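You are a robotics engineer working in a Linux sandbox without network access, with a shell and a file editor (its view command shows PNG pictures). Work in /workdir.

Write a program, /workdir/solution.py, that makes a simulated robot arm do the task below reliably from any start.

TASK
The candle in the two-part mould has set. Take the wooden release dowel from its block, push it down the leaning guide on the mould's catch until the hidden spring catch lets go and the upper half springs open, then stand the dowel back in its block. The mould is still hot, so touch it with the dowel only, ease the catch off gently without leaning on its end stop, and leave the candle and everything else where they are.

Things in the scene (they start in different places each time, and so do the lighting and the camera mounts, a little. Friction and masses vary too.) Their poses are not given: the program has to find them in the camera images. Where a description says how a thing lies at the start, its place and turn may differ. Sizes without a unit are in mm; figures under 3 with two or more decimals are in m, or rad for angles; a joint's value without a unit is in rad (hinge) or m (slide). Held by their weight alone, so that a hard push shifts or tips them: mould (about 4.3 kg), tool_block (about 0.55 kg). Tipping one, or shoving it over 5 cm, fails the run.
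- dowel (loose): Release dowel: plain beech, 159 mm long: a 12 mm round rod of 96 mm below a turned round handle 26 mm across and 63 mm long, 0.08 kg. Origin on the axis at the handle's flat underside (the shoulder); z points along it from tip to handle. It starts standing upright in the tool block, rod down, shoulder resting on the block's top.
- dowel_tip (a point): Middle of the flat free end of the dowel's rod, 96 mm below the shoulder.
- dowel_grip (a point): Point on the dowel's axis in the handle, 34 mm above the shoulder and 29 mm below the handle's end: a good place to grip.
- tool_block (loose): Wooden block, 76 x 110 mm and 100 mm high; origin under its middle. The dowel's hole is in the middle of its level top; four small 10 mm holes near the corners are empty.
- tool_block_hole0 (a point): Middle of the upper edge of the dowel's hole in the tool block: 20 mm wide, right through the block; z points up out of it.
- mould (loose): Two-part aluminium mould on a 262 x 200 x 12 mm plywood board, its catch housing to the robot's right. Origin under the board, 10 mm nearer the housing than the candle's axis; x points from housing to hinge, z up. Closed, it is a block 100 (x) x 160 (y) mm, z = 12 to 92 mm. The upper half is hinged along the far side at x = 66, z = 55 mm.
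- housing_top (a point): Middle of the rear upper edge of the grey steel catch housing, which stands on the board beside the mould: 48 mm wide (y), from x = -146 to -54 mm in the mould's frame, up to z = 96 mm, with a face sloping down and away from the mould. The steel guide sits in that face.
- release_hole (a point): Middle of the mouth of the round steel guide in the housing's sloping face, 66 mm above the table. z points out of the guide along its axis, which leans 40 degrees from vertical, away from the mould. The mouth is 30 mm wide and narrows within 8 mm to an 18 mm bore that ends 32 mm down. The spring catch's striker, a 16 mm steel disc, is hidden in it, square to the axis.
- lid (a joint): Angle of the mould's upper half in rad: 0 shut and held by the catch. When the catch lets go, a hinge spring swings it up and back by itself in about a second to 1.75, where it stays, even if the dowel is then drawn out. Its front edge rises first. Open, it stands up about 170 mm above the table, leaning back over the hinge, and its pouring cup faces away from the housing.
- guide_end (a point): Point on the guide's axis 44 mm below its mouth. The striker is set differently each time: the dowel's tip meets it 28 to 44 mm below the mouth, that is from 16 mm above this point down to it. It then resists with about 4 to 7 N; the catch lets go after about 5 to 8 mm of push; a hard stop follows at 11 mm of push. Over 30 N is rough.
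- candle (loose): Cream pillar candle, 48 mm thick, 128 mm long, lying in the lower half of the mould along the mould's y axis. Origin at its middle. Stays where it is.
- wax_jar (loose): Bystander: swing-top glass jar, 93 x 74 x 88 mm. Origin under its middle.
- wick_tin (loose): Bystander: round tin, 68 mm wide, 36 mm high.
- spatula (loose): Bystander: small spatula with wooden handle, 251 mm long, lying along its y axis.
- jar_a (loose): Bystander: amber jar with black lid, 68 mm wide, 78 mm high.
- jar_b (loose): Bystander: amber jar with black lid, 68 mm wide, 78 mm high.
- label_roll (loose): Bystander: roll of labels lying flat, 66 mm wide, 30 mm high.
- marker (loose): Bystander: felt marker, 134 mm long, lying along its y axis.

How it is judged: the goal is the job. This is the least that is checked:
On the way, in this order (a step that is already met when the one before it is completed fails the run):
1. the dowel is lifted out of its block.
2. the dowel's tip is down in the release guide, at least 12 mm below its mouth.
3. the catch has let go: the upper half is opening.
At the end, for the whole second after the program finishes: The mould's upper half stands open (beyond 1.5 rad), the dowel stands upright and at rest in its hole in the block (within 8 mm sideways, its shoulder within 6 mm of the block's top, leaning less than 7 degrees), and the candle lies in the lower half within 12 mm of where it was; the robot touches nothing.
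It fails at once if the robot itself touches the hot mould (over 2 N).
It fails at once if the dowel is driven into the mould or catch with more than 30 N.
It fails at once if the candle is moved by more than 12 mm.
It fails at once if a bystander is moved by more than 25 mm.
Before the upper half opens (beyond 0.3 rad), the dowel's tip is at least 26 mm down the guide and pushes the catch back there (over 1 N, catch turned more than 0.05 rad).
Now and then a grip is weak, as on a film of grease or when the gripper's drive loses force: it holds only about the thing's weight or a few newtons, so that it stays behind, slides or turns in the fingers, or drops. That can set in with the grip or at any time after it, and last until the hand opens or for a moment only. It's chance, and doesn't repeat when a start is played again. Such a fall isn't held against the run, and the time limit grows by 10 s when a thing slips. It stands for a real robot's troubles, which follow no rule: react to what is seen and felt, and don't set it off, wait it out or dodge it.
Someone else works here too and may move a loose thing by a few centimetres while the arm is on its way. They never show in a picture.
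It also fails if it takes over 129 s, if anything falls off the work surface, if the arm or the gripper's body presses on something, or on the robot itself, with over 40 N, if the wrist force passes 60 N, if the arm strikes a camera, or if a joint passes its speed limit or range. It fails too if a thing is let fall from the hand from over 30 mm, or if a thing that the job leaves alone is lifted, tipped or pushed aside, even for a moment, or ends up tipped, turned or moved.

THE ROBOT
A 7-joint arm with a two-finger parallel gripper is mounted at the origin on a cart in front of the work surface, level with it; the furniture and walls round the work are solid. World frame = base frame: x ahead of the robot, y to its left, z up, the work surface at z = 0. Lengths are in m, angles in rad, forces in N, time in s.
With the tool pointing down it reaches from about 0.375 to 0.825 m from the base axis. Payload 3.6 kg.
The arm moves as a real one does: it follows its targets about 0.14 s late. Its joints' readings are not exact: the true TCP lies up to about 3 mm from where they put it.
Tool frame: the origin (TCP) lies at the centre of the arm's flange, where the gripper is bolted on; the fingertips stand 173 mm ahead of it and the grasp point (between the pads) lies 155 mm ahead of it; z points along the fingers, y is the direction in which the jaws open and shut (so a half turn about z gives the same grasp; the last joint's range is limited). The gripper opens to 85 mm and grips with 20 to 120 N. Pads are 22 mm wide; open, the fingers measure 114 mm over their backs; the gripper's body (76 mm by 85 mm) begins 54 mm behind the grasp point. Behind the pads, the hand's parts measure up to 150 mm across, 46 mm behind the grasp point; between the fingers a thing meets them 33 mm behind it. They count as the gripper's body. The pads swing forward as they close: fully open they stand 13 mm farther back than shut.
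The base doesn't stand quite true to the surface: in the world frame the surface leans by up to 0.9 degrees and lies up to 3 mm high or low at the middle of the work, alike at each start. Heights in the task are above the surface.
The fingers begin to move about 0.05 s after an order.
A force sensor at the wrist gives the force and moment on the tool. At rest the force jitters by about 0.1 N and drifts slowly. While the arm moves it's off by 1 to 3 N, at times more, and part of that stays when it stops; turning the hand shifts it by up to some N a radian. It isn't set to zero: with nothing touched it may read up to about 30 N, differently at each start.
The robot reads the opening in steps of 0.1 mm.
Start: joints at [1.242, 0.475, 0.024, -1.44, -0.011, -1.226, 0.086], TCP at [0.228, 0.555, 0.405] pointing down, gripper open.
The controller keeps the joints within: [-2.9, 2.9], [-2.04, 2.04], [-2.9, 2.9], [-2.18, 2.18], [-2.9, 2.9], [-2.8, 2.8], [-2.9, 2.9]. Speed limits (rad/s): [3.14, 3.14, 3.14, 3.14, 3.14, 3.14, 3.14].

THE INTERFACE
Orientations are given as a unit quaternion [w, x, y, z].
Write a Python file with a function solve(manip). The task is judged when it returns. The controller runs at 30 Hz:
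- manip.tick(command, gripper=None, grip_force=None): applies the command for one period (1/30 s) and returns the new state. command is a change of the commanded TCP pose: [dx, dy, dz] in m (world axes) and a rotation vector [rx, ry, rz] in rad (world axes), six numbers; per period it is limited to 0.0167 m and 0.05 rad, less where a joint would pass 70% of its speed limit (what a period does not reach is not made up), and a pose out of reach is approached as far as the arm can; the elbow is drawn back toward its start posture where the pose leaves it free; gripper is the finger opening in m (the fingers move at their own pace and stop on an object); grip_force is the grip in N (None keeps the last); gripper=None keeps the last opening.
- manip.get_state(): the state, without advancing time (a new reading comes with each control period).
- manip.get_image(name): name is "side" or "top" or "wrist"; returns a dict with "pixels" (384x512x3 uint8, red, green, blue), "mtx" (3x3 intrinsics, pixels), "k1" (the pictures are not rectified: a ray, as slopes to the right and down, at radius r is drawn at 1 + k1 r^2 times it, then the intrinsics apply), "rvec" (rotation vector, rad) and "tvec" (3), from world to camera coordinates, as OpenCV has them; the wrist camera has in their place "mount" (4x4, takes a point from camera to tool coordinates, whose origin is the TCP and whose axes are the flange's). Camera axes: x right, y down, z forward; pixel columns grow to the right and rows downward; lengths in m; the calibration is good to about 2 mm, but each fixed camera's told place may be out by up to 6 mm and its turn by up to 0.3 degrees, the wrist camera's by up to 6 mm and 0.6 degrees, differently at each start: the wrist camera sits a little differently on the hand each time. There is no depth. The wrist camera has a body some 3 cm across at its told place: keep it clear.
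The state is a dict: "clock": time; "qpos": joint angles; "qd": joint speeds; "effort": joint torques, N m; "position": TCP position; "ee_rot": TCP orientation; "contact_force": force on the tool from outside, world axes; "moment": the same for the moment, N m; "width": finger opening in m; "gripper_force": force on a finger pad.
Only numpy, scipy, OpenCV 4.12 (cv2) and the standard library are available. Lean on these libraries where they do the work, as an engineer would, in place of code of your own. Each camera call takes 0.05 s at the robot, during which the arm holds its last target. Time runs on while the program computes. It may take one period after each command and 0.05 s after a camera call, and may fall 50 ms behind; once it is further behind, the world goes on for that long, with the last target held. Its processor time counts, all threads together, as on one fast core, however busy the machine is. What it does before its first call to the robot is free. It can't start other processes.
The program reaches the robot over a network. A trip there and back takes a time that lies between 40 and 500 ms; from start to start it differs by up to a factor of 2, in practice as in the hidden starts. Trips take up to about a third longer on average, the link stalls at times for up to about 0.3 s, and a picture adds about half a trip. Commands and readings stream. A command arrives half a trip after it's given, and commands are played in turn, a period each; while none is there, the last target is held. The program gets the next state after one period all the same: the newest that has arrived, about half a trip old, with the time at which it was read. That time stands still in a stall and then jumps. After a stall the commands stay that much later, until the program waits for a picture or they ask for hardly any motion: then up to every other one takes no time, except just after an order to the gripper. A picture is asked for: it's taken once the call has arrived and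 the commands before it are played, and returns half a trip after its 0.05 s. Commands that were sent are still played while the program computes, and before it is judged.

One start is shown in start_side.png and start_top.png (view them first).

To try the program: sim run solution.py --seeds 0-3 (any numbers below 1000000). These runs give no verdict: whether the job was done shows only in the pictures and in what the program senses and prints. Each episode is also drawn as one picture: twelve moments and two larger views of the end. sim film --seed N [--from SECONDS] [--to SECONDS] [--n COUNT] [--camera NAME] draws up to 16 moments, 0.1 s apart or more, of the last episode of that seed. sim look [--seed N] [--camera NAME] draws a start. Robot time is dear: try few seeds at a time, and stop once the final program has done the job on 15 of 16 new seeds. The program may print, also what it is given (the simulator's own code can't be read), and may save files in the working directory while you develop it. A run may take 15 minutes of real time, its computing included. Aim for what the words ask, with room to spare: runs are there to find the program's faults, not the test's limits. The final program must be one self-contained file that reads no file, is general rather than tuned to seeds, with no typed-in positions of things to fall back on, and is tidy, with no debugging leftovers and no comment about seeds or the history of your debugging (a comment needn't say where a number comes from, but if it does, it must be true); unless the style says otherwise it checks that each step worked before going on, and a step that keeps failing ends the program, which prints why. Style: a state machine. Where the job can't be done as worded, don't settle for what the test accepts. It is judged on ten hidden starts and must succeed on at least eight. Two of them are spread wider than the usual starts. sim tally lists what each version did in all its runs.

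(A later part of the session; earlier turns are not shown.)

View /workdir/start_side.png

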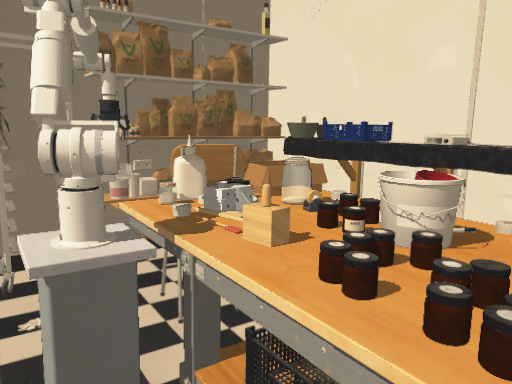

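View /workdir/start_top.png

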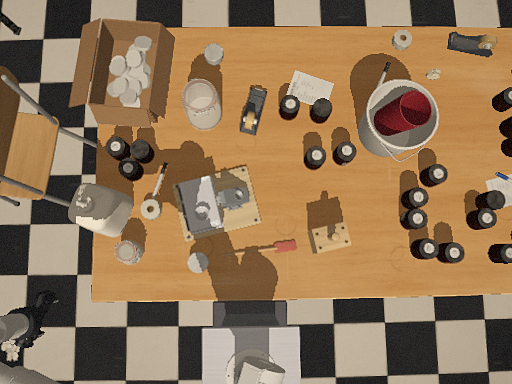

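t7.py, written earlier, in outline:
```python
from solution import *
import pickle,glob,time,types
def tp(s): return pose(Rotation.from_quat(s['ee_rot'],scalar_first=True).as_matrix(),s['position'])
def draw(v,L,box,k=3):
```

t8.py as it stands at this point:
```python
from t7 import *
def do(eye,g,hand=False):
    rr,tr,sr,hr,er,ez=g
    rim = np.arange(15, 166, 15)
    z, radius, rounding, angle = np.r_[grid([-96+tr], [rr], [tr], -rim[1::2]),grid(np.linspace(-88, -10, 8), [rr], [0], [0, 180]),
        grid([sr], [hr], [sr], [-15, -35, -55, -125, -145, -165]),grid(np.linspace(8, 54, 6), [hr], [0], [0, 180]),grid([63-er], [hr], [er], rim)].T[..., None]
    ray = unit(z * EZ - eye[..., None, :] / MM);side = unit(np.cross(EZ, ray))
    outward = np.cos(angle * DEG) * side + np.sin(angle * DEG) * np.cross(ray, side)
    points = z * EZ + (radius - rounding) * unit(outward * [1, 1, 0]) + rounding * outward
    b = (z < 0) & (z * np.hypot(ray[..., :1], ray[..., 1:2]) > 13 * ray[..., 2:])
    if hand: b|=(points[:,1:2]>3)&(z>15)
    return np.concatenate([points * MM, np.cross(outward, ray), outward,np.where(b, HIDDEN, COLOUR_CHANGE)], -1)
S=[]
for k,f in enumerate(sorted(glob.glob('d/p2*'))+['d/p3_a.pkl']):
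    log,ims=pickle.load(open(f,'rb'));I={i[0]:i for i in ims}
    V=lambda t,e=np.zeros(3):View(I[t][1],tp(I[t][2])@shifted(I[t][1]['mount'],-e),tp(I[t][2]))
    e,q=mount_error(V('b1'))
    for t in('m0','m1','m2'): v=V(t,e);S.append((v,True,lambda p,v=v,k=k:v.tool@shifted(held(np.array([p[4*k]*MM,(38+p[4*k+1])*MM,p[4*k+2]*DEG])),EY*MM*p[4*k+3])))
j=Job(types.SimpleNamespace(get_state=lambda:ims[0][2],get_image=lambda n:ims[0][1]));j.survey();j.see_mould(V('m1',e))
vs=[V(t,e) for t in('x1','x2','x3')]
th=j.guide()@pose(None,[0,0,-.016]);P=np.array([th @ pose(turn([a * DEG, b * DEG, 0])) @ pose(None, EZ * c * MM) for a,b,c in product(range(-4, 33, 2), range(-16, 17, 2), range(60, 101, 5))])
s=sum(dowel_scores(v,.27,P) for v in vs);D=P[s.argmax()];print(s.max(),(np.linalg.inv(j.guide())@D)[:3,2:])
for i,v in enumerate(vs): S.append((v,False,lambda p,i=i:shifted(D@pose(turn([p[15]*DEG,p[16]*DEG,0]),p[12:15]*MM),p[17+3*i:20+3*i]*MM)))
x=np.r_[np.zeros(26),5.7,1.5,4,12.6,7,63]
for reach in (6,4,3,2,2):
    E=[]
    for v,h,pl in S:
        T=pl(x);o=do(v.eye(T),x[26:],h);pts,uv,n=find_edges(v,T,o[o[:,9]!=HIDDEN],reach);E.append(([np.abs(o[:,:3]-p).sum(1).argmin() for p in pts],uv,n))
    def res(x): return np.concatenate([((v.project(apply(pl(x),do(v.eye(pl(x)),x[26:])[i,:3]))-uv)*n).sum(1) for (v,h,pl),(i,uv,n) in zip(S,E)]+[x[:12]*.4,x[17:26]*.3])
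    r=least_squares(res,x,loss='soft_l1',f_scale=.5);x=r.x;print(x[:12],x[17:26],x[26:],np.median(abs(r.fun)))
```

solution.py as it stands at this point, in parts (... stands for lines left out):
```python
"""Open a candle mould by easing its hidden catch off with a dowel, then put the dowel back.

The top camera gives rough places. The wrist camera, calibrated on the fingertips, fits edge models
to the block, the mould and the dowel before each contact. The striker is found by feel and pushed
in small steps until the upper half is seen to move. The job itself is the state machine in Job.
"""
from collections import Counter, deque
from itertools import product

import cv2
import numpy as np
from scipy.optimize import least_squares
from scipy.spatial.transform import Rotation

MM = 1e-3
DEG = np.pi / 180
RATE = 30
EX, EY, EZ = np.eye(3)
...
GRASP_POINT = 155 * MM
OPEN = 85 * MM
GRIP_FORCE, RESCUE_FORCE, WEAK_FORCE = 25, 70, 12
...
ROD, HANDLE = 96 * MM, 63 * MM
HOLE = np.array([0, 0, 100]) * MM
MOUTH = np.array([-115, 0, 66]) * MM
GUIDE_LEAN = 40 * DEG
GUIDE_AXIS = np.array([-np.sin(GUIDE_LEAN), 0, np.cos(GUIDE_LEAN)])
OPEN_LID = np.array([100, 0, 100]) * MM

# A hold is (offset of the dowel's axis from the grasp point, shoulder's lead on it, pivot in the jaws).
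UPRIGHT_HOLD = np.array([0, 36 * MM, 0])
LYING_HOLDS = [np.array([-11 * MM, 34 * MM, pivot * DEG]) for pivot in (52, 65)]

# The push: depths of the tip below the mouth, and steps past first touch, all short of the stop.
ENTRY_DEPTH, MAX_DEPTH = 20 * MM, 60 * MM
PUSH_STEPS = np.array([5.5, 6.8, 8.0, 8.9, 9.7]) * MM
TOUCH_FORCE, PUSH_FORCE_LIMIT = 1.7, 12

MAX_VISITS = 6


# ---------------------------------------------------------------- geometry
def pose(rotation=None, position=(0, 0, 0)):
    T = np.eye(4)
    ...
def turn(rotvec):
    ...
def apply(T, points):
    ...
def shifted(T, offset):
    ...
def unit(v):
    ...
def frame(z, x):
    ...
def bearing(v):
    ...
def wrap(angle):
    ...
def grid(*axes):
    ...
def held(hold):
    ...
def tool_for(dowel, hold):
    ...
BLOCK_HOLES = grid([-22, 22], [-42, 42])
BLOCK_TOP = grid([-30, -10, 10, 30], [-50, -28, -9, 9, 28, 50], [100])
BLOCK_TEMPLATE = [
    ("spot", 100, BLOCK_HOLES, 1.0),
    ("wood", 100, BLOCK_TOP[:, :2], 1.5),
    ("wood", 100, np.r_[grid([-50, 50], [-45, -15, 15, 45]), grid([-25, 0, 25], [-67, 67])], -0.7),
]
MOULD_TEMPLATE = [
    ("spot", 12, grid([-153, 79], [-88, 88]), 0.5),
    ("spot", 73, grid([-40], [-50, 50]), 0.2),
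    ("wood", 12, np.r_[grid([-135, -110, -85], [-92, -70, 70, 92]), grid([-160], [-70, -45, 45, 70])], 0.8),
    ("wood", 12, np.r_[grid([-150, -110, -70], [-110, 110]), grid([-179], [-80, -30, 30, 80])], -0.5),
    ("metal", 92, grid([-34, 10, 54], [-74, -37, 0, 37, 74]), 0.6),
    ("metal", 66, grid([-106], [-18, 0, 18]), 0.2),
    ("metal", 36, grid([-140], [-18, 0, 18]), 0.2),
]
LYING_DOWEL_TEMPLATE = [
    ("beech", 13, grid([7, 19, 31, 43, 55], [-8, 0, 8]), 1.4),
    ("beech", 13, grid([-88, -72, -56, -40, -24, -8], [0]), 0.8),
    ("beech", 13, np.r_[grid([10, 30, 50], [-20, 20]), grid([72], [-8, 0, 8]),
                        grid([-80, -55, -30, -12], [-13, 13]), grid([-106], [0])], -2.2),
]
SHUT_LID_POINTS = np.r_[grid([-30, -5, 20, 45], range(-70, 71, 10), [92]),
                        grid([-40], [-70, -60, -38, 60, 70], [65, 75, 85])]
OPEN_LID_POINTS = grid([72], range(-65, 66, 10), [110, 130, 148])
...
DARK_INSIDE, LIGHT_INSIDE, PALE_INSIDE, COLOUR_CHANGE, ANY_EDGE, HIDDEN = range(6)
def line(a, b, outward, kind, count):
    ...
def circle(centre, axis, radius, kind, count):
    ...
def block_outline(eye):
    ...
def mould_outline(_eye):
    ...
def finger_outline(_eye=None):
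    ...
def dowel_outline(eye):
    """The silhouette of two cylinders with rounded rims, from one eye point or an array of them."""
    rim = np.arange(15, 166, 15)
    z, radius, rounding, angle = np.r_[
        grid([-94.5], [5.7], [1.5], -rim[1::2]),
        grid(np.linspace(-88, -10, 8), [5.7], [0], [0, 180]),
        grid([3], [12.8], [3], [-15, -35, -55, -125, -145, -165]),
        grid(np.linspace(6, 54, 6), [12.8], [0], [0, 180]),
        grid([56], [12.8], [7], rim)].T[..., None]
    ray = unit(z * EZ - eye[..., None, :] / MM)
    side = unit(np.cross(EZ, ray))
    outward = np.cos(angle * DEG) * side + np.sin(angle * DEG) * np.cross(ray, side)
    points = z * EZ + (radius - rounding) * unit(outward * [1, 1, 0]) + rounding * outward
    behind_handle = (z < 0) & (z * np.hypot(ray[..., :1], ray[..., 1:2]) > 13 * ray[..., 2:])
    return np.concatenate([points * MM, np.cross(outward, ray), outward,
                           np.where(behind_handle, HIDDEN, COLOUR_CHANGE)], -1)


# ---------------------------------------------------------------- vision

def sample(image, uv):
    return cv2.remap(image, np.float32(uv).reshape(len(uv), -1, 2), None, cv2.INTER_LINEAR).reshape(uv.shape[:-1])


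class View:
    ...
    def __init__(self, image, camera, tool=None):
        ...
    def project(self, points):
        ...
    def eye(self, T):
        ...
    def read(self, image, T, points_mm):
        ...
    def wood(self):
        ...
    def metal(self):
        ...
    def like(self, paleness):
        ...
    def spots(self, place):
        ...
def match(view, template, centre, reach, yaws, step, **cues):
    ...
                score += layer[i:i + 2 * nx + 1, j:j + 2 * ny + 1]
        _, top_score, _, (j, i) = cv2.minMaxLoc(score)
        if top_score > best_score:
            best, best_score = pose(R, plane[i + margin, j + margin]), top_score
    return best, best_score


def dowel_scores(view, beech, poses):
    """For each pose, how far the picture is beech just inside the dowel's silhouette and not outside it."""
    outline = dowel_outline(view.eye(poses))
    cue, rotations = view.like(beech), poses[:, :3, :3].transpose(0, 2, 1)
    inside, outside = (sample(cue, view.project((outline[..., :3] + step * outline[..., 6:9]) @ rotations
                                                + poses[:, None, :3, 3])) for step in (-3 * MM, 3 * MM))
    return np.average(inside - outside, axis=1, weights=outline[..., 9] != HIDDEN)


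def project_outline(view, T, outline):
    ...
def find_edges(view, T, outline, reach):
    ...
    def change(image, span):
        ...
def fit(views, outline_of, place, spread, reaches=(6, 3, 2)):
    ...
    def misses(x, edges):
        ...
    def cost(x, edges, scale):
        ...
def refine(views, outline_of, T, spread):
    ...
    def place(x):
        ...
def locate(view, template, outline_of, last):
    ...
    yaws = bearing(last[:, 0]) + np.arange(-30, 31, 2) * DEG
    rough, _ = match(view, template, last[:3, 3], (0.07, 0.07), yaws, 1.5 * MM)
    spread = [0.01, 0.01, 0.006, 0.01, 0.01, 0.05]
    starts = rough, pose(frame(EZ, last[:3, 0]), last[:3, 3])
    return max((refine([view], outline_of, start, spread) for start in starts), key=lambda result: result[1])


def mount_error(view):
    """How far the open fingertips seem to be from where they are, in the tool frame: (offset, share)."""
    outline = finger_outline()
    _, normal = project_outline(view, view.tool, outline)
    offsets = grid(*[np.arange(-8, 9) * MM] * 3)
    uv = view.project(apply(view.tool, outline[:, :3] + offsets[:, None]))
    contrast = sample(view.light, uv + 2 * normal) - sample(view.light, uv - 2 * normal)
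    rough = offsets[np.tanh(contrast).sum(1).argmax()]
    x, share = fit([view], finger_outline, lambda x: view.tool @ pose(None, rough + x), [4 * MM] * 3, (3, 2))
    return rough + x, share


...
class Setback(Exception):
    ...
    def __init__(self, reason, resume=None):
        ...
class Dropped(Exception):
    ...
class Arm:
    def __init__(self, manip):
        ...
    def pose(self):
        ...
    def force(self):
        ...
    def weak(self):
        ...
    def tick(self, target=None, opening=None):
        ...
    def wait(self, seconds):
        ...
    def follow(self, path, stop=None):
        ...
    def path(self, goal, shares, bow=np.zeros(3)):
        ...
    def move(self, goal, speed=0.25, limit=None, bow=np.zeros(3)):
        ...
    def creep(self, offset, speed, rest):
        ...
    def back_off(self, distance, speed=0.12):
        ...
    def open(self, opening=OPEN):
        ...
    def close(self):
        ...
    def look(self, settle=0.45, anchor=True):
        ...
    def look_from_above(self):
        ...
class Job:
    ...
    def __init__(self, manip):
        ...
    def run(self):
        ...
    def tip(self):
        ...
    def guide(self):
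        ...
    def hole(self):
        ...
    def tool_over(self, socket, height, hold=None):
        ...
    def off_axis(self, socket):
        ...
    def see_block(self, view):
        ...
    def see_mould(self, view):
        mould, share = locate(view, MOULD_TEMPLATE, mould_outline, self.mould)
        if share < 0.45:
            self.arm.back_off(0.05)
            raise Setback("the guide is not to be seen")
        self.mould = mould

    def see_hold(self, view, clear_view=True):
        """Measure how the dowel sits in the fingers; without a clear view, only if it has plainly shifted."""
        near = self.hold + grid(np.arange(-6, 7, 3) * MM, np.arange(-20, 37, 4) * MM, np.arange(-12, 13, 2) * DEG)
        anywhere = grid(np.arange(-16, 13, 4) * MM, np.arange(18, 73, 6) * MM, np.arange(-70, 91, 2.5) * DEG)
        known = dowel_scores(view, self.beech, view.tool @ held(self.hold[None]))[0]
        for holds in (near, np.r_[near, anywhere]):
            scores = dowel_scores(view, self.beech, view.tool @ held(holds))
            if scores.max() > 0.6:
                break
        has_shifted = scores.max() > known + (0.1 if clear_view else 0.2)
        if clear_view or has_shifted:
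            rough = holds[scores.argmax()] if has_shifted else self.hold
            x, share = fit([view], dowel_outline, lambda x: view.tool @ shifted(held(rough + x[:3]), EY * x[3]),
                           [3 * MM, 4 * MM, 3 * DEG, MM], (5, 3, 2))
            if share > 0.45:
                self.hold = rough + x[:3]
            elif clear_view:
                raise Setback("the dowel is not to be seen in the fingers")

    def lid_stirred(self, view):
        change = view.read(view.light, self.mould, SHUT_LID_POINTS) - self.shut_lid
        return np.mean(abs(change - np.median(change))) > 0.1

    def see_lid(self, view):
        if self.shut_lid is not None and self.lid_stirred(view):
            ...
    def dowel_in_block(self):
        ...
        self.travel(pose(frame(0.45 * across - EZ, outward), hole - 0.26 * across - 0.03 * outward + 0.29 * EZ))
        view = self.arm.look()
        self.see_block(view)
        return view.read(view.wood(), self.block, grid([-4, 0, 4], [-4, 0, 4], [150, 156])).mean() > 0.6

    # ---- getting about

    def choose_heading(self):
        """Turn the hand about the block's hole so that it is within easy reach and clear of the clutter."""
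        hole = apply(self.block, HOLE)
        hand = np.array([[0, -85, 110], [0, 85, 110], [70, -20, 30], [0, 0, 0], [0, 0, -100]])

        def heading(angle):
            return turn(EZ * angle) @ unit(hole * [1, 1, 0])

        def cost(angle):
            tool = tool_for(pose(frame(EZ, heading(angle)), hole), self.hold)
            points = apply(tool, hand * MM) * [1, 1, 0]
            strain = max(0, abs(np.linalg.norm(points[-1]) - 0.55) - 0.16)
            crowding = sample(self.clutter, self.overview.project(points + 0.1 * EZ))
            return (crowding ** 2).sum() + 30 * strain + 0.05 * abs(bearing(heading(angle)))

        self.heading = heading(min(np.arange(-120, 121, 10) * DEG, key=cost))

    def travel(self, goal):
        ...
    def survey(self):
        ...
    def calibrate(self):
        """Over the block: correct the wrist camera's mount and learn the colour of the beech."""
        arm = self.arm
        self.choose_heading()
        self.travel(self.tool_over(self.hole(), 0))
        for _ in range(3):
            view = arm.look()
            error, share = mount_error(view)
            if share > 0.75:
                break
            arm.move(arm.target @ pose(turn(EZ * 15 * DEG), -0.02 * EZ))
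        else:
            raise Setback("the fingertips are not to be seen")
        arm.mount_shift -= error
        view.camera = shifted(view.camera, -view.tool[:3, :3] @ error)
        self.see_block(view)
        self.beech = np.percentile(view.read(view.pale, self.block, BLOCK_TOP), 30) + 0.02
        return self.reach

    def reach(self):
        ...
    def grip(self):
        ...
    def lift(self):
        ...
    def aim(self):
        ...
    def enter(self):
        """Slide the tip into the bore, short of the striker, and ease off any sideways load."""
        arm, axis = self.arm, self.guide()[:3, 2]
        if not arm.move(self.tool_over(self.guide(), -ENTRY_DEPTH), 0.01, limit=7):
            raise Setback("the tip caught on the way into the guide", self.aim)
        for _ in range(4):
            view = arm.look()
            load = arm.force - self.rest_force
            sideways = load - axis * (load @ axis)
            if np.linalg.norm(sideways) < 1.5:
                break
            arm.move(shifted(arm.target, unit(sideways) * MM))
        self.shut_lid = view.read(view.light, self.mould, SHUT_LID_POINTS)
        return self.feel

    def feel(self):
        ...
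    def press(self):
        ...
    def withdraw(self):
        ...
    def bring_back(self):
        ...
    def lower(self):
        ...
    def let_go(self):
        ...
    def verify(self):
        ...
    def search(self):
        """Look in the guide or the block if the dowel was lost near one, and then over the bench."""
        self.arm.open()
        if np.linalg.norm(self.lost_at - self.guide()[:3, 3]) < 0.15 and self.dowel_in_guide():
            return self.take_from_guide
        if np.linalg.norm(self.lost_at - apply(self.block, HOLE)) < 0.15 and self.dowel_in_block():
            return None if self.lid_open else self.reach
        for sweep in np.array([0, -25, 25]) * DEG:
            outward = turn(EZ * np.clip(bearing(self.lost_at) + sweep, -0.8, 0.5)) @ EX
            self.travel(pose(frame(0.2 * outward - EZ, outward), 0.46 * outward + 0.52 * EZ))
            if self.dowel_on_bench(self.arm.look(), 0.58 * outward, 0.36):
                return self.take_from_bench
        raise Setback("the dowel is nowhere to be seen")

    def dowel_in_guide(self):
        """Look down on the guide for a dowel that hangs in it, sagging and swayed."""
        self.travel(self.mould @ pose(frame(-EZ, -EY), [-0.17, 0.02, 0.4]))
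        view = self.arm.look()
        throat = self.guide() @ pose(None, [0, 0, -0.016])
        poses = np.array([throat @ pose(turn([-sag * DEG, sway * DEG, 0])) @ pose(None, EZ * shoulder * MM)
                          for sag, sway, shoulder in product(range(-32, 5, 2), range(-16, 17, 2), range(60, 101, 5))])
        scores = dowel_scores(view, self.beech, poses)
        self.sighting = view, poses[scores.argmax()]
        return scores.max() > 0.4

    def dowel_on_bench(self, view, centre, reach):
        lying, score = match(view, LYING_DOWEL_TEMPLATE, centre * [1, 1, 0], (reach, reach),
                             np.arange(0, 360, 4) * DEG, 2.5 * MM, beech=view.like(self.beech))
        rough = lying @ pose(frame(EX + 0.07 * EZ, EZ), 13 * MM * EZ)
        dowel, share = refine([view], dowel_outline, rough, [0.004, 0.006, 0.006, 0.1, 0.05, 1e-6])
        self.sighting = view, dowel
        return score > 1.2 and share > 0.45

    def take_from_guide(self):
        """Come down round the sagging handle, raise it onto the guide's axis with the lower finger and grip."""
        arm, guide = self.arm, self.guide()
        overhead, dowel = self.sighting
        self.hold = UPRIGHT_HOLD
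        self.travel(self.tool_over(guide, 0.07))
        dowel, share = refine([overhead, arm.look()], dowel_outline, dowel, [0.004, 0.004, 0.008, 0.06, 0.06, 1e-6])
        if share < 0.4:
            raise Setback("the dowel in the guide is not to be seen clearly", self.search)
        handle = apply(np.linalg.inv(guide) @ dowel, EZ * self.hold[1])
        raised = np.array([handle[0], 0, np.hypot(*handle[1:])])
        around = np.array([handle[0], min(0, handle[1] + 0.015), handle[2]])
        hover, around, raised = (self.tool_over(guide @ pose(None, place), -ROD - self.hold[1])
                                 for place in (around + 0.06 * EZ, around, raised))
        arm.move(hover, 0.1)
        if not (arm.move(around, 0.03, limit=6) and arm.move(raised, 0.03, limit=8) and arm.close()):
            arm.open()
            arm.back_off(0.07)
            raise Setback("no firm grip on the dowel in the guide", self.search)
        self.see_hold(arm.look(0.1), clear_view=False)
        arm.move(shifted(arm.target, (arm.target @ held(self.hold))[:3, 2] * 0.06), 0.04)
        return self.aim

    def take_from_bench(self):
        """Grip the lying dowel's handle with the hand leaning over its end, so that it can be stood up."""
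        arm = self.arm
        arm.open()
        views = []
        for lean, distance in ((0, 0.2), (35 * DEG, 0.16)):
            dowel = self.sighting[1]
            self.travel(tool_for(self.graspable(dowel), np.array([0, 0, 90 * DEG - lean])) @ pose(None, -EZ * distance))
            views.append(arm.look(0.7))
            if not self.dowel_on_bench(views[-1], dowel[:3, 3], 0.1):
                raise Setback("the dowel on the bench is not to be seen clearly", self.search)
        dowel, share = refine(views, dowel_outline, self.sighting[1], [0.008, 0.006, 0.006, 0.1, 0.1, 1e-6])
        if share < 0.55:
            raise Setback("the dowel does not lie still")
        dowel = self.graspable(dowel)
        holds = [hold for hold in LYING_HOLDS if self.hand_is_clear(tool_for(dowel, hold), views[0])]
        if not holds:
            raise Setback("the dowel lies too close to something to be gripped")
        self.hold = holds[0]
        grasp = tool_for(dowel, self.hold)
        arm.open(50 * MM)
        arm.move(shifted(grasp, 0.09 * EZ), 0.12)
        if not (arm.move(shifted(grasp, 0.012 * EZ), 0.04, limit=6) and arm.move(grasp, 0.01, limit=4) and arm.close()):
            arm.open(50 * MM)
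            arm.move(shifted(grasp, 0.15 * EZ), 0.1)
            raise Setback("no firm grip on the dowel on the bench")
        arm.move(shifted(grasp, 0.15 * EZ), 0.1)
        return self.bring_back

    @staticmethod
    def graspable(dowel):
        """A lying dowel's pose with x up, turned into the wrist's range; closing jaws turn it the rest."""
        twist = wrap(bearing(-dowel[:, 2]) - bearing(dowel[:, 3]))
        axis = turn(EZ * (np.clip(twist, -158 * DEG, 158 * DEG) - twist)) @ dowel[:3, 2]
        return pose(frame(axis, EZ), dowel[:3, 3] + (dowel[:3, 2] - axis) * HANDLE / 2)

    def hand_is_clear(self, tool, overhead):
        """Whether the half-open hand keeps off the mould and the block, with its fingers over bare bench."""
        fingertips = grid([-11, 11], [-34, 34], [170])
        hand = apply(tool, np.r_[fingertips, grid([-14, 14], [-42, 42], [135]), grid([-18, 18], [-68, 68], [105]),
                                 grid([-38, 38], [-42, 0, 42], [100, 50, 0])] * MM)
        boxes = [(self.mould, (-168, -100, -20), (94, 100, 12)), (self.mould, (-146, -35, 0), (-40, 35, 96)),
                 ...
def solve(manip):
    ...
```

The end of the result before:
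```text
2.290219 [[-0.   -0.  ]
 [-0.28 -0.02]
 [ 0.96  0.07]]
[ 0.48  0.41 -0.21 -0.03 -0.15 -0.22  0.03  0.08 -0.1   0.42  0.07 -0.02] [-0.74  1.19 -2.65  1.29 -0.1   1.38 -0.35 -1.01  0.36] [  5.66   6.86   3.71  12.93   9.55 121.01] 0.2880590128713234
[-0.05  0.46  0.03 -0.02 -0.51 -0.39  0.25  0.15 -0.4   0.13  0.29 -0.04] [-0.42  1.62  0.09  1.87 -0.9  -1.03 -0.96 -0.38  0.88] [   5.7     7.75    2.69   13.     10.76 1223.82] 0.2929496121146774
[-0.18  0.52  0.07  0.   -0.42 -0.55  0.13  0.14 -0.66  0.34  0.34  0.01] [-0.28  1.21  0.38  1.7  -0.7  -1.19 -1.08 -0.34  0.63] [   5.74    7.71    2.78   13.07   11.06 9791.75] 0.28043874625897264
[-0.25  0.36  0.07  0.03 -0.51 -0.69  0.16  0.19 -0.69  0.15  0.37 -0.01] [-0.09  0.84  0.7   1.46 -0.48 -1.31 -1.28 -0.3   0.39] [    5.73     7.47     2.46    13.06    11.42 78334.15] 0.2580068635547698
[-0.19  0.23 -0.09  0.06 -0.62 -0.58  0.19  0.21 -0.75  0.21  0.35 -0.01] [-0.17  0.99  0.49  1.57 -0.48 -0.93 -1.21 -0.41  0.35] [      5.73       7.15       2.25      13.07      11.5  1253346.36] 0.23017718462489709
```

```bash
cd /workdir; sed -i 's/grid(\[63-er\]/grid([ez-er]/; s/er,ez=g/er,ez,tz=g/; s/\[-96+tr\]/[tz+tr]/; s/12.6,7,63\]/12.6,7,63,-96]/; s/x\[17:26\]\*.3\]/x[17:26]*.3,(x[-1:]+96)*.5]/' t8.py; python3 t8.py | tail -2
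```

```text
[-0.44 -0.11  0.06  0.12 -0.98 -0.84  0.2   0.34 -1.09 -0.11  0.37  0.1 ] [-0.45  1.35 -0.19  1.84 -0.75 -0.7  -0.91 -0.37  0.97] [  5.66   3.28   0.68  13.03  10.27  61.5  -94.81] 0.25735081839659363
[-0.42 -0.29  0.02  0.13 -0.78 -1.19  0.15  0.3  -0.97 -0.37  0.26  0.13] [-0.36  1.32  0.14  1.91 -0.57 -0.46 -1.08 -0.52  0.31] [  5.63   3.41   0.86  13.05  10.74  61.62 -95.35] 0.2632104914764885
```

```bash
cd /workdir; python3 - <<'E'
s=open('solution.py').read()
def rep(a,b):
    global s
    assert s.count(a)==1,a
    s=s.replace(a,b)
rep("grid([-94.5], [5.7], [1.5]","grid([-92.2], [5.7], [3.3]")
rep("grid([3], [12.8], [3],","grid([1.5], [13], [1.5],")
rep("np.linspace(6, 54, 6), [12.8]","np.linspace(6, 51, 6), [13]")
rep("grid([56], [12.8], [7], rim)","grid([51.5], [13], [10], rim)")
rep('''COLOUR_CHANGE)], -1)
''','''COLOUR_CHANGE)], -1)


def held_dowel_outline(eye):
    """The dowel's silhouette without the part that the finger nearer the camera covers."""
    outline = dowel_outline(eye)
    outline[(outline[..., 1] > 3 * MM) & (outline[..., 2] > 15 * MM), 9] = HIDDEN
    return outline
''')
rep("def dowel_scores(view, beech, poses):","def dowel_scores(view, beech, poses, outline_of=dowel_outline):")
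rep("outline = dowel_outline(view.eye(poses))","outline = outline_of(view.eye(poses))")
rep("np.average(inside - outside, axis=1, weights=outline[..., 9] != HIDDEN)","((inside - outside) * (outline[..., 9] != HIDDEN)).mean(1)")
a=s.index("        near = self.hold + grid");b=s.index("            if share > 0.45:\n                self.hold")
s=s[:a]+'''        def score(holds):
            return dowel_scores(view, self.beech, view.tool @ held(holds), held_dowel_outline)

        holds = self.hold + grid(range(-6, 7, 3), range(-20, 37, 4), range(-12, 13, 2)) * [MM, MM, DEG]
        scores = score(holds)
        if scores.max() < 0.45:
            holds = np.r_[holds, grid(range(-16, 13, 4), range(18, 73, 6), np.arange(-70, 91, 2.5)) * [MM, MM, DEG]]
            scores = score(holds)
        has_shifted = scores.max() > score(self.hold[None])[0] + (0.08 if clear_view else 0.15)
        if clear_view or has_shifted:
            rough = holds[scores.argmax()] if has_shifted else self.hold
            x, share = fit([view], held_dowel_outline, lambda x: view.tool @ shifted(held(rough + x[:3]), EY * x[3]),
                           [2 * MM, 3 * MM, 2 * DEG, MM], (5, 3, 2))
'''+s[b:]
a=s.index("    def dowel_in_guide");b=s.index("    def dowel_on_bench")
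s=s[:a]+'''    def hanging_dowel(self, views):
        """The pose of a dowel hanging in the guide, sagged and swayed, that suits the views best: (pose, score)."""
        throat = self.guide() @ pose(None, -0.016 * EZ)
        poses = np.array([throat @ pose(turn([sag * DEG, sway * DEG, 0])) @ pose(None, EZ * shoulder * MM)
                          for sag, sway, shoulder in grid(range(0, 31, 2), range(-14, 15, 2), range(60, 101, 4))])
        scores = np.mean([dowel_scores(view, self.beech, poses) for view in views], axis=0)
        return poses[scores.argmax()], scores.max()

    def dowel_in_guide(self):
        self.travel(self.mould @ pose(frame(-EZ, -EY), [-0.17, 0.02, 0.4]))
        view = self.arm.look()
        dowel, score = self.hanging_dowel([view])
        self.sighting = view, dowel
        return score > 0.4

'''+s[b:]
rep('''        overhead, dowel = self.sighting
''','')
rep('''        dowel, share = refine([overhead, arm.look()], dowel_outline, dowel, [0.004, 0.004, 0.008, 0.06, 0.06, 1e-6])
        if share < 0.4:''','''        dowel, score = self.hanging_dowel([self.sighting[0], arm.look()])
        if score < 0.35:''')
rep("from itertools import product\n","")
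open('solution.py','w').write(s)
E
cat > tail.py <<'E'

import pickle,time
np.set_printoptions(precision=1,suppress=True,linewidth=200)
FAULT=None
def solve(manip):
    ims=[];log=[];cur=['',0];notes=[];done=[0]
    class M:
        get_state=staticmethod(manip.get_state)
        def get_image(self,n):
            im=manip.get_image(n);ims.append((cur[0],im,manip.get_state(),j.arm.mount_shift.copy(),j.hold,j.block,j.mould,j.beech));return im
        def tick(self,c,gripper=None,grip_force=None):
            cur[1]+=1
            if FAULT and (done[0] or (cur[0]==FAULT[0] and cur[1]>=FAULT[1])):
                done[0]+=1
                if done[0]==1: gripper=FAULT[2];notes.append('FAULT')
                if done[0]==1+FAULT[3]: gripper=0.
            s=manip.tick(c,gripper=gripper,grip_force=grip_force);log.append((cur[0],s,j.arm.holding));return s
    j=Job(M())
    def st(n):
        f=getattr(j,n)
        def g():
            cur[:]=n,0;k=len(log)
            try: return f()
            finally:
                F=np.array([l[1]['contact_force'] for l in log[k:]] or [np.zeros(3)]);w=sum(l[2] and l[1]['gripper_force']<12 for l in log[k:])
                if n in('feel','press','enter'):notes.append(f"tip{apply(np.linalg.inv(j.guide()),j.tip())/MM}")
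                if n=='press':notes.append('push %.1f'%max((j.touch[:3,3]-l[1]['position'])@j.guide()[:3,2]/MM for l in log[k:]))
                if n=='lower':notes.append(f"tip{apply(np.linalg.inv(j.hole()),j.tip())/MM}")
                print(f"{j.arm.state['clock']:.1f} {n} F{np.linalg.norm(F-F[0],axis=1).max():.0f}",f'WEAK{w}' if w else '',*notes);notes.clear()
        g.__name__=n;setattr(j,n,g)
    for n in 'survey calibrate reach grip lift aim enter feel press withdraw bring_back lower let_go verify search take_from_guide take_from_bench'.split(): st(n)
    def spy(o,n,fmt):
        f=o[n] if isinstance(o,dict) else getattr(o,n)
        def g(*a,**k):
            r=f(*a,**k);notes.append(fmt(r));return r
        o.__setitem__(n,g) if isinstance(o,dict) else setattr(o,n,g)
    G=globals()
    spy(G,'locate',lambda r:f'{r[0][:3,3]/MM}q{r[1]:.2f}');spy(G,'mount_error',lambda r:f'mount{r[0]/MM}q{r[1]:.2f}')
    spy(j,'see_hold',lambda r:f'H{j.hold/[MM,MM,DEG]}');spy(j,'off_axis',lambda r:f'off{r/MM:.1f}');spy(j,'choose_heading',lambda r:f'head{bearing(j.heading)/DEG:.0f}')
    spy(j,'hanging_dowel',lambda r:f'hang{r[1]:.2f}');spy(j,'dowel_on_bench',lambda r:f'bench {r} {j.sighting[1][:3,3]/MM}{j.sighting[1][:3,2]*100}');spy(j,'hand_is_clear',lambda r:f'clear {r}')
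    try: j.run()
    finally:
        Q=np.array([l[1]['qpos'] for l in log]);name='d/r_%d.pkl'%(abs(ims[0][1]['tvec'][2])*1e9%1e6);print(name,'qmax',abs(Q).max(0))
        pickle.dump((log,ims),open(name,'wb'))
E
cat > go.sh <<'E'
(cat solution.py; sed "s/^FAULT=None/FAULT=${2:-None}/" tail.py) > dev.py; sim run dev.py --seeds $1
E
sh go.sh 0-2
```

```text
seed 0: ran (61.03 s, 0.77 s of it while the program computed)
  peaks (forces smoothed over 0.04 s; joint_speed as a share of its limit): {'wrist_N': 8.63, 'joint_speed': 0.43}
  printed:
    0.0 survey F0 
    4.0 calibrate F7  head-14 mount[-3.7  2.4 -2.5]q0.88 [587.1 281.3  -3.7]q0.99
    9.0 reach F2  off4.5 [587.5 281.5  -2.5]q0.97 off0.9 [586.8 280.5  -4.8]q0.78 off1.1
    10.2 grip F3 
    12.4 lift F4  H[ 0. 36.  0.]
    20.2 aim F3  off384.6 [525.6 -46.2   4.2]q0.91 H[ 0.2 35.2  0.1] [525.7 -45.3   3.5]q0.91 H[ 0.3 35.1  0.1] off1.4
    25.0 enter F1  tip[ -0.   0. -20.]
    27.2 feel F4  tip[  0.1  -0.7 -25.5]
    32.6 press F4  tip[ -0.4   0.7 -24. ] push 5.6
    34.6 withdraw F1 
    45.1 bring_back F3  head-14 [588.  284.1  -3.7]q0.99 H[ 0.3 35.1 -0. ] [587.2 281.9  -3.5]q0.85 H[ 0.3 35.1 -0. ] off2.9 [586.8 281.7  -3.6]q0.83 H[ 0.3 35.1 -0. ] off0.6
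    54.4 lower F8  H[ 0.3 35.1 -0. ] tip[  0.9   0.6 -93.4]
    56.0 let_go F7 
    59.3 verify F4  [584.6 282.4  -3.2]q0.87
    Done: the mould is open and the dowel stands in its block.
    d/r_800849.pkl qmax [1.2 0.7 0.5 1.7 0.6 1.6 1. ]
seed 1: ran (59.76 s, 0.69 s of it while the program computed)
  peaks (forces smoothed over 0.04 s; joint_speed as a share of its limit): {'wrist_N': 8.76, 'joint_speed': 0.55}
  printed:
    0.0 survey F0 
    4.5 calibrate F5  head-41 mount[-2.6 -3.2 -1.8]q1.00 [546.7 286.3  -3.1]q1.00
    9.5 reach F1  off8.4 [546.9 286.4  -3.7]q0.95 off0.6 [546.7 285.8  -4.8]q0.89 off0.5
    10.8 grip F1 
    12.8 lift F3  H[ 0. 36.  0.]
    21.1 aim F6  off337.9 [578.3   6.    1.5]q0.91 H[-0.2 34.5  0.8] [578.5   5.6   1.5]q0.89 H[-0.  34.2  0.9] off0.7
    25.5 enter F1  tip[  0.2   0.4 -20.2]
    28.6 feel F4  tip[ -0.   -0.4 -29.2]
    33.5 press F4  tip[ -0.2   0.3 -27.3] push 5.2
    35.5 withdraw F1 
    44.1 bring_back F7  head-32 [548.9 283.1  -4.3]q1.00 H[ 0.4 33.7  0.6] [546.5 286.9  -4.7]q0.92 H[ 0.4 33.7  0.6] off1.4
    53.2 lower F8  H[ 0.4 33.7  0.6] tip[  0.7   1.1 -92.6]
    54.7 let_go F8 
    58.0 verify F5  [544.  287.4  -4.5]q0.84
    Done: the mould is open and the dowel stands in its block.
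    d/r_406435.pkl qmax [1.2 1.  0.5 1.6 0.3 2.1 1.3]
seed 2: ran (70.7 s, 1.27 s of it while the program computed)
  peaks (forces smoothed over 0.04 s; joint_speed as a share of its limit): {'wrist_N': 17.06, 'joint_speed': 0.46}
  printed:
    0.0 survey F0 
    5.1 calibrate F3  head-2 mount[-4.8  1.4 -0.5]q0.92 [ 441.4 -286.9    4.8]q1.00
    9.6 reach F2  off6.9 [ 442.  -286.6    4.6]q0.95 off0.8 [ 442.  -286.9    4.9]q0.92 off0.4
    10.9 grip F2 
    12.8 lift F4  H[ 0. 36.  0.]
    21.1 aim F4  off153.6 [593.1 -70.8   0.4]q0.93 H[-0.  33.7  0.7] [593.8 -67.7   1.1]q0.88 H[ 1.6 26.   1.3] off3.0 [593.9 -67.3   1.2]q0.90 H[ 2.6 25.   0.9] off0.3
    23.0 enter F19  tip[ 0.3 -0.5 -1.3]
    enter: the tip caught on the way into the guide
    27.4 aim F3  off0.6 [593.8 -67.4   0.9]q0.93 H[ 2.6 24.3  0.7] [593.6 -67.7   0.9]q0.92 H[ 2.8 24.6  0.6] off0.1
    29.2 enter F9  tip[ 0.5  0.5 -2.2]
    enter: the tip caught on the way into the guide
    33.6 aim F3  off0.7 [593.7 -67.4   0.6]q0.92 H[ 2.8 24.2  0.7] [593.6 -67.7   0.8]q0.91 H[ 2.8 24.6  0.6] off0.2
    39.5 enter F9  tip[  0.9   0.4 -19.4]
    41.4 feel F4  tip[  1.   -0.3 -25.1]
    46.1 press F3  tip[  0.7  -0.3 -24.8] push 6.3
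    48.1 withdraw F5 
    55.5 bring_back F3  head-3 [ 443.1 -283.6    4.9]q1.00 H[-0.5 34.4  0.7] [ 441.9 -286.8    4.4]q0.97 H[-0.5 34.4  0.7] off1.7 [ 442.  -286.4    4.1]q0.93 H[-0.5 34.4  0.7] off0.3
    64.7 lower F7  H[-0.5 34.4  0.7] tip[ -0.1   0.1 -93.8]
    66.1 let_go F9 
    69.1 verify F3  [ 442.2 -288.     5. ]q0.93
    Done: the mould is open and the dowel stands in its block.
    d/r_276042.pkl qmax [1.2 0.9 0.4 1.8 0.4 1.8 0.7]
seed 0 drawn, picture: /workdir/pics/film_11_0.png
seed 1 drawn, picture: /workdir/pics/film_11_1.png
seed 2 drawn, picture: /workdir/pics/film_11_2.png
3 run
```

```bash
cd /workdir; cat > t9.py <<'E'
from t7 import *
import sys
def load(n):
    log,ims=pickle.load(open(f'd/r_{n}.pkl','rb'))
    return log,[(i[0],View(i[1],tp(i[2])@shifted(i[1]['mount'],nx[3]),tp(i[2])))+nx[4:]+(i[2]['clock'],) for i,nx in zip(ims,ims[1:]+ims[-1:]) if 'mount' in i[1]]
def tile(out,n):
    out=out+[out[0]*0]*(-len(out)%n);cv2.imwrite('m.png',np.vstack([np.hstack(out[k:k+n]) for k in range(0,len(out),n)]))
if __name__=='__main__':
  log,V=load(276042);out=[]
  for t,v,h,B,M,be,c in V:
    if t in('aim','enter'): out.append(draw(v,dw(v,v.tool@held(h))+[(v.project(apply(M,mould_outline(0)[:,:3])),(0,0,255))],(220,160,128,170),4))
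  tile(out[:3]+out[-3:],3)
  L=[l[1] for l in log if l[0]=='enter' or 23<l[1]['clock']<24];T=tp(L[0])
  for s in L[:90:4]+L[-170::8]:print(s['clock'],(s['position']-T[:3,3])@T[:3,:3]/MM,(s['contact_force']-L[0]['contact_force'])@T[:3,:3])
E
python3 t9.py
```

View /workdir/m.png

```text
21.1833 [0. 0. 0.] [0. 0. 0.]
21.3 [-0.14  0.18 -0.15] [-0.11 -0.06  0.26]
21.4417 [-0.31  0.41 -0.36] [0.14 0.38 0.15]
21.5833 [-0.36  0.5  -0.45] [-0.05  0.15  0.07]
21.725 [-0.42  0.57 -0.32] [0.24 0.13 0.16]
21.8333 [-0.42  0.59 -0.22] [0.42 0.33 0.01]
21.9833 [-0.43  0.64  0.15] [ 0.34  0.26 -0.21]
22.1167 [-0.45  0.7   0.81] [ 0.33  0.08 -0.31]
22.25 [-0.54  0.89  1.75] [ 0.21  0.12 -0.42]
22.3833 [-0.65  1.22  2.83] [ 1.47 -0.27 -1.75]
22.525 [-0.94  1.56  4.45] [ 1.27  0.16 -0.5 ]
22.65 [-1.23  1.51  5.07] [ 1.08 -0.76 -7.3 ]
22.7833 [-1.52  1.34  5.55] [  0.26  -1.92 -15.39]
22.925 [-1.51  1.07  8.72] [2.19 1.16 0.78]
23.0667 [-0.62 -0.57 12.96] [ 1.76 -0.23 -0.35]
23.2083 [-0.62 -0.62 14.23] [ 2.12 -0.34 -0.02]
23.3583 [-0.67 -0.95 10.73] [3.07 0.72 0.84]
23.4833 [-1.39  0.1   5.44] [ 2.89 -0.18  0.62]
23.625 [-1.95  0.74 -4.72] [ 0.48 -0.12  0.84]
23.7417 [ -1.58  -0.06 -21.61] [ 0.97 -0.85 -0.01]
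23.875 [ -3.75   1.76 -40.45] [ 0.43 -0.14 -0.46]
27.5417 [-2.45  0.36  1.63] [-0.09  0.18 -0.27]
27.7083 [-2.46  0.36  1.63] [-0.03  0.29 -0.2 ]
28.175 [-2.46  0.36  1.64] [ 0.12  0.34 -0.16]
28.3583 [-2.48  0.34  2.12] [-0.07  0.17 -0.22]
28.675 [-2.37  0.32  4.25] [ 0.72  0.08 -0.57]
28.9667 [-2.71  0.55  6.14] [ 0.3  -0.07 -1.41]
33.75 [-1.39  0.4   2.19] [ 0.01  0.1  -0.1 ]
33.9917 [-1.39  0.41  2.19] [-0.09  0.13 -0.21]
34.2833 [-1.43  0.44  2.18] [-0.21 -0.34 -0.41]
34.4667 [-1.35  0.33  2.28] [ 0.07 -0.03 -0.18]
34.825 [-1.37  0.41  4.28] [ 0.42  0.09 -0.13]
35.0833 [-1.7   0.43  5.56] [-0.11 -0.84 -7.62]
35.3583 [-1.23 -0.35 11.03] [ 1.15 -0.25 -0.21]
35.6083 [-1.39 -0.12 15.59] [ 1.71  0.14 -0.66]
35.8667 [-1.53  0.01 20.33] [ 2.39 -0.27 -0.36]
36.1167 [-1.6   0.01 24.34] [ 1.96 -0.35 -0.3 ]
36.4167 [-1.65 -0.03 27.65] [ 2.05  0.13 -0.77]
36.675 [-1.68 -0.05 29.06] [ 2.32  0.12 -0.85]
36.9583 [-1.7  -0.06 29.32] [ 2.52  0.03 -0.93]
37.1917 [-1.71 -0.07 29.35] [ 2.48 -0.04 -0.99]
38.1333 [-1.72 -0.07 29.39] [ 2.51 -0.17 -0.88]
38.4167 [-1.72 -0.07 29.39] [ 2.63 -0.   -0.79]
38.6917 [-1.55 -0.3  29.6 ] [ 2.34  0.32 -0.69]
39.5167 [-0.89 -0.76 28.61] [0.61 0.04 0.04]
```

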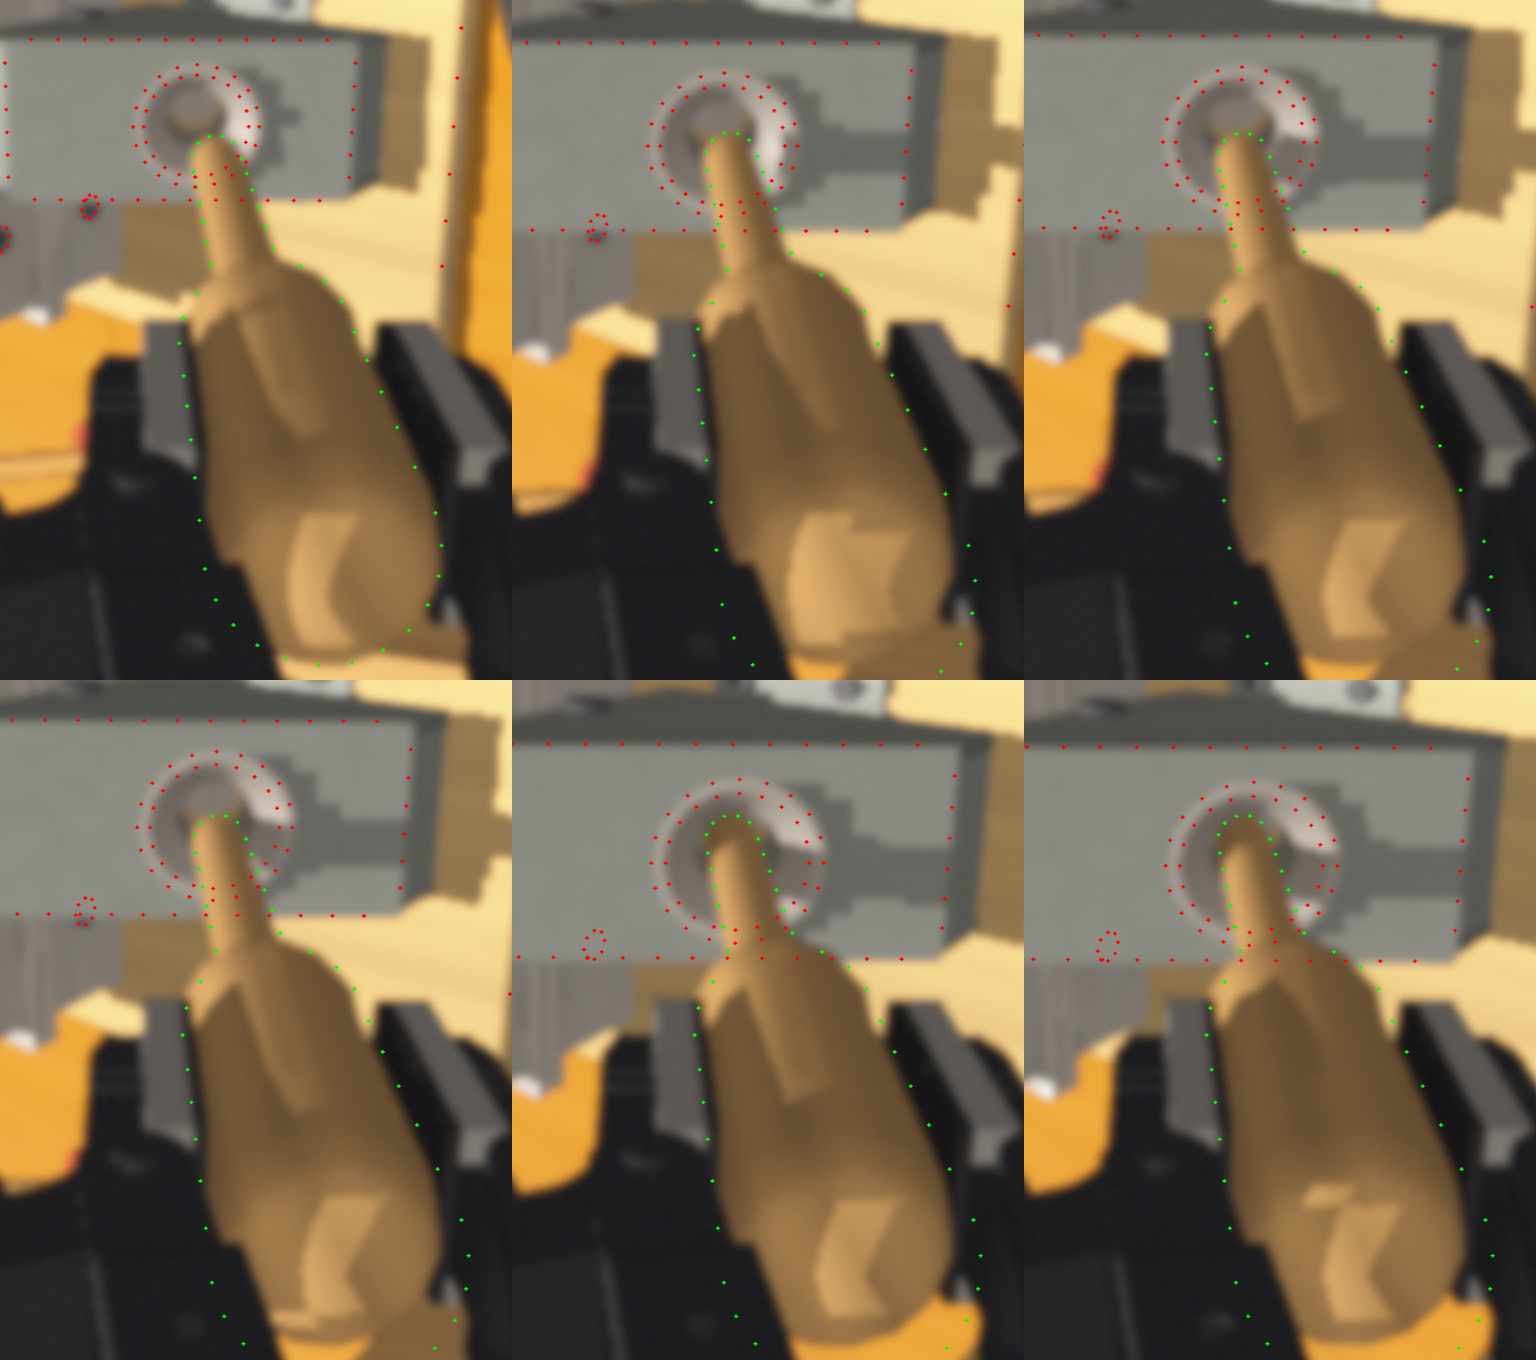

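```bash
cd /workdir; cat > ed.py <<'E'
s=open('solution.py').read()
def rep(a,b):
    global s
    assert s.count(a)==1,(s.count(a),a)
    s=s.replace(a,b)
def between(a,b,new):
    global s
    i=s.index(a);j=s.index(b,i);s=s[:i]+new+s[j:]
def save(): open('solution.py','w').write(s)
E
python3 - <<'E'
from ed import *
rep("grid([-92.2], [5.7], [3.3]","grid([-93], [5.7], [3]")
rep("grid([51.5], [13], [10], rim)","grid([53], [13], [10], rim)")
rep("[5.5, 6.8, 8.0, 8.9, 9.7]","[5.0, 6.2, 7.4, 8.4, 9.2]")
rep("-ENTRY_DEPTH), 0.01, limit=7","-ENTRY_DEPTH), 0.008, limit=7")
between("    def see_hold","    def lid_stirred",'''    def see_hold(self, view, clear_view=True):
        """Measure how the dowel sits in the fingers; without a clear view, only if it has plainly shifted."""
        same, same_share = fit_hold(view, self.hold)
        others = [fit_hold(view, hold) for hold in likely_holds(view, self.beech, self.hold)] if same_share < 0.85 else []
        other, other_share = max(others, key=lambda result: result[1], default=(None, 0))
        if other_share > max(0.5, same_share + (0.08 if clear_view else 0.2)):
            self.hold = other
        elif same_share > 0.5 and (clear_view or abs(same[1] - self.hold[1]) > 4 * MM):
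            self.hold = same
        elif clear_view and same_share < 0.3:
            raise Setback("the dowel is not to be seen in the fingers")

''')
rep("def mount_error(view):",'''def fit_hold(view, hold):
    """Fit the dowel in the fingers, starting from a hold: (hold, share of the outline on an edge)."""
    x, share = fit([view], held_dowel_outline, lambda x: view.tool @ shifted(held(hold + x[:3]), EY * x[3]),
                   [2 * MM, 3 * MM, 2 * DEG, MM], (5, 3, 2))
    return hold + x[:3], share


def likely_holds(view, beech, last):
    """The holds that suit the picture's colours best, one for each slide that the palm and the pads allow."""
    pivots = np.r_[np.arange(-70, 91, 2.5) * DEG, last[2]]
    best = []
    for lead in np.arange(30, 75, 4) * MM:
        holds = grid(last[0] + np.arange(-9, 10, 3) * MM, [lead], pivots)
        scores = dowel_scores(view, beech, view.tool @ held(holds), held_dowel_outline)
        best.append((scores.max(), holds[scores.argmax()]))
    return [hold for _, hold in sorted(best, key=lambda pair: -pair[0])[:4]]


def mount_error(view):''')
save()
E
cat > t10.py <<'E'
from t9 import *
for f in glob.glob('d/r_*'):
  log,V=load(f[4:-4]);print(f)
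  j=Job(types.SimpleNamespace(get_state=lambda:log[0][1]))
  for t,v,h,B,M,be,c in V:
    if t in('lift','aim','bring_back','lower'):
        j.beech=be;r=fit_hold(v,UPRIGHT_HOLD);print(t,r[0]/[MM,MM,DEG],round(r[1],2),end=' | ');t0=time.process_time()
        for h0 in ([0,36,0],[0,52,0],[3,42,14]):
            j.hold=np.array(h0)*[MM,MM,DEG]
            try: j.see_hold(v,t=='aim' or (t=='bring_back' and last!=t))
            except Setback: print('X',end='')
            print(j.hold/[MM,MM,DEG],end='')
        print(round(time.process_time()-t0,2))
    last=t
E
python3 t10.py
```

```text
d/r_800849.pkl
lift [ 0.2  36.79 -1.08] 0.61 | [ 0. 36.  0.][ 0. 52.  0.][ 3. 42. 14.]0.32
aim [ 0.19 36.69 -0.13] 0.94 | [ 0.19 36.69 -0.13][-0.04 36.98 -0.1 ][-0.04 36.98 -0.1 ]0.22
aim [ 0.03 36.95 -0.05] 0.97 | [ 0.03 36.95 -0.05][-0.76 38.16  0.16][-0.76 38.16  0.16]0.22
bring_back [-0.07 37.01 -0.18] 0.92 | [-0.07 37.01 -0.18][-1.13 38.38  0.22][-1.13 38.38  0.22]0.21
bring_back [ 0.7  36.29 -0.77] 0.61 | [ 0. 36.  0.][ 0. 52.  0.][ 3. 42. 14.]0.34
bring_back [ 0.03 37.04 -0.9 ] 0.56 | [ 0. 36.  0.][ 0. 52.  0.][ 3. 42. 14.]0.34
lower [ 0.1  37.56  0.88] 0.39 | [ 0. 36.  0.][ 0. 52.  0.][ 3. 42. 14.]0.33
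d/r_406435.pkl
lift [ 0.41 35.31  1.24] 0.58 | [ 0. 36.  0.][ 0. 52.  0.][-4.19 40.74  2.89]0.35
aim [-0.32 35.99  0.55] 0.89 | [-0.32 35.99  0.55][-1.72 37.81  0.91][-1.72 37.81  0.91]0.23
aim [-0.24 36.    0.6 ] 0.89 | [-0.24 36.    0.6 ][-1.69 37.92  0.98][-1.69 37.92  0.98]0.23
bring_back [ 0.19 35.32  0.33] 0.86 | [ 0.19 35.32  0.33][ 0.26 35.19  0.33][ 0.26 35.19  0.33]0.23
bring_back [-0.48 36.24  0.96] 0.5 | [ 0. 36.  0.][ 0. 52.  0.][ 3. 42. 14.]0.33
lower [ 0.64 34.94  0.91] 0.32 | [ 0. 36.  0.][ 0. 52.  0.][ -7.32  40.68 -22.26]0.34
d/r_276042.pkl
lift [-0.81 36.14  0.51] 0.87 | [ 0. 36.  0.][-1.64 37.07  0.88][-1.64 37.07  0.88]0.24
aim [-0.16 34.97  0.51] 0.92 | [-0.16 34.97  0.51][-0.48 35.52  0.6 ][-0.48 35.52  0.6 ]0.24
aim [-0.33 35.63  0.57] 0.92 | [-0.33 35.63  0.57][-0.52 35.93  0.6 ][-0.52 35.93  0.6 ]0.23
aim [-0.25 35.67  0.51] 0.89 | [-0.25 35.67  0.51][ 0.44 34.77  0.34][ 0.44 34.77  0.34]0.23
aim [-0.19 35.05  0.45] 0.95 | [-0.19 35.05  0.45][-0.61 35.63  0.63][-0.61 35.63  0.63]0.23
aim [-0.36 35.71  0.53] 0.95 | [-0.36 35.71  0.53][-0.46 35.87  0.55][-0.46 35.87  0.55]0.23
aim [-0.57 35.5   0.64] 0.97 | [-0.57 35.5   0.64][-0.67 35.73  0.66][-0.67 35.73  0.66]0.23
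aim [-0.41 35.72  0.56] 0.95 | [-0.41 35.72  0.56][ 0.3  34.9   0.33][ 0.3  34.9   0.33]0.23
bring_back [-0.95 36.26  0.4 ] 1.0 | [-0.95 36.26  0.4 ][-0.78 35.8   0.4 ][-0.78 35.8   0.4 ]0.22
bring_back [-0.44 35.62  0.81] 0.79 | [ 0. 36.  0.][-2.39 38.33 -0.21][-2.39 38.33 -0.21]0.34
bring_back [-0.47 35.92  0.75] 0.87 | [ 0. 36.  0.][-1.6  37.09 -0.69][-1.6  37.09 -0.69]0.24
lower [-0.21 35.59  0.84] 0.53 | [ 0. 36.  0.][ 0. 52.  0.][ 3. 42. 14.]0.33
```

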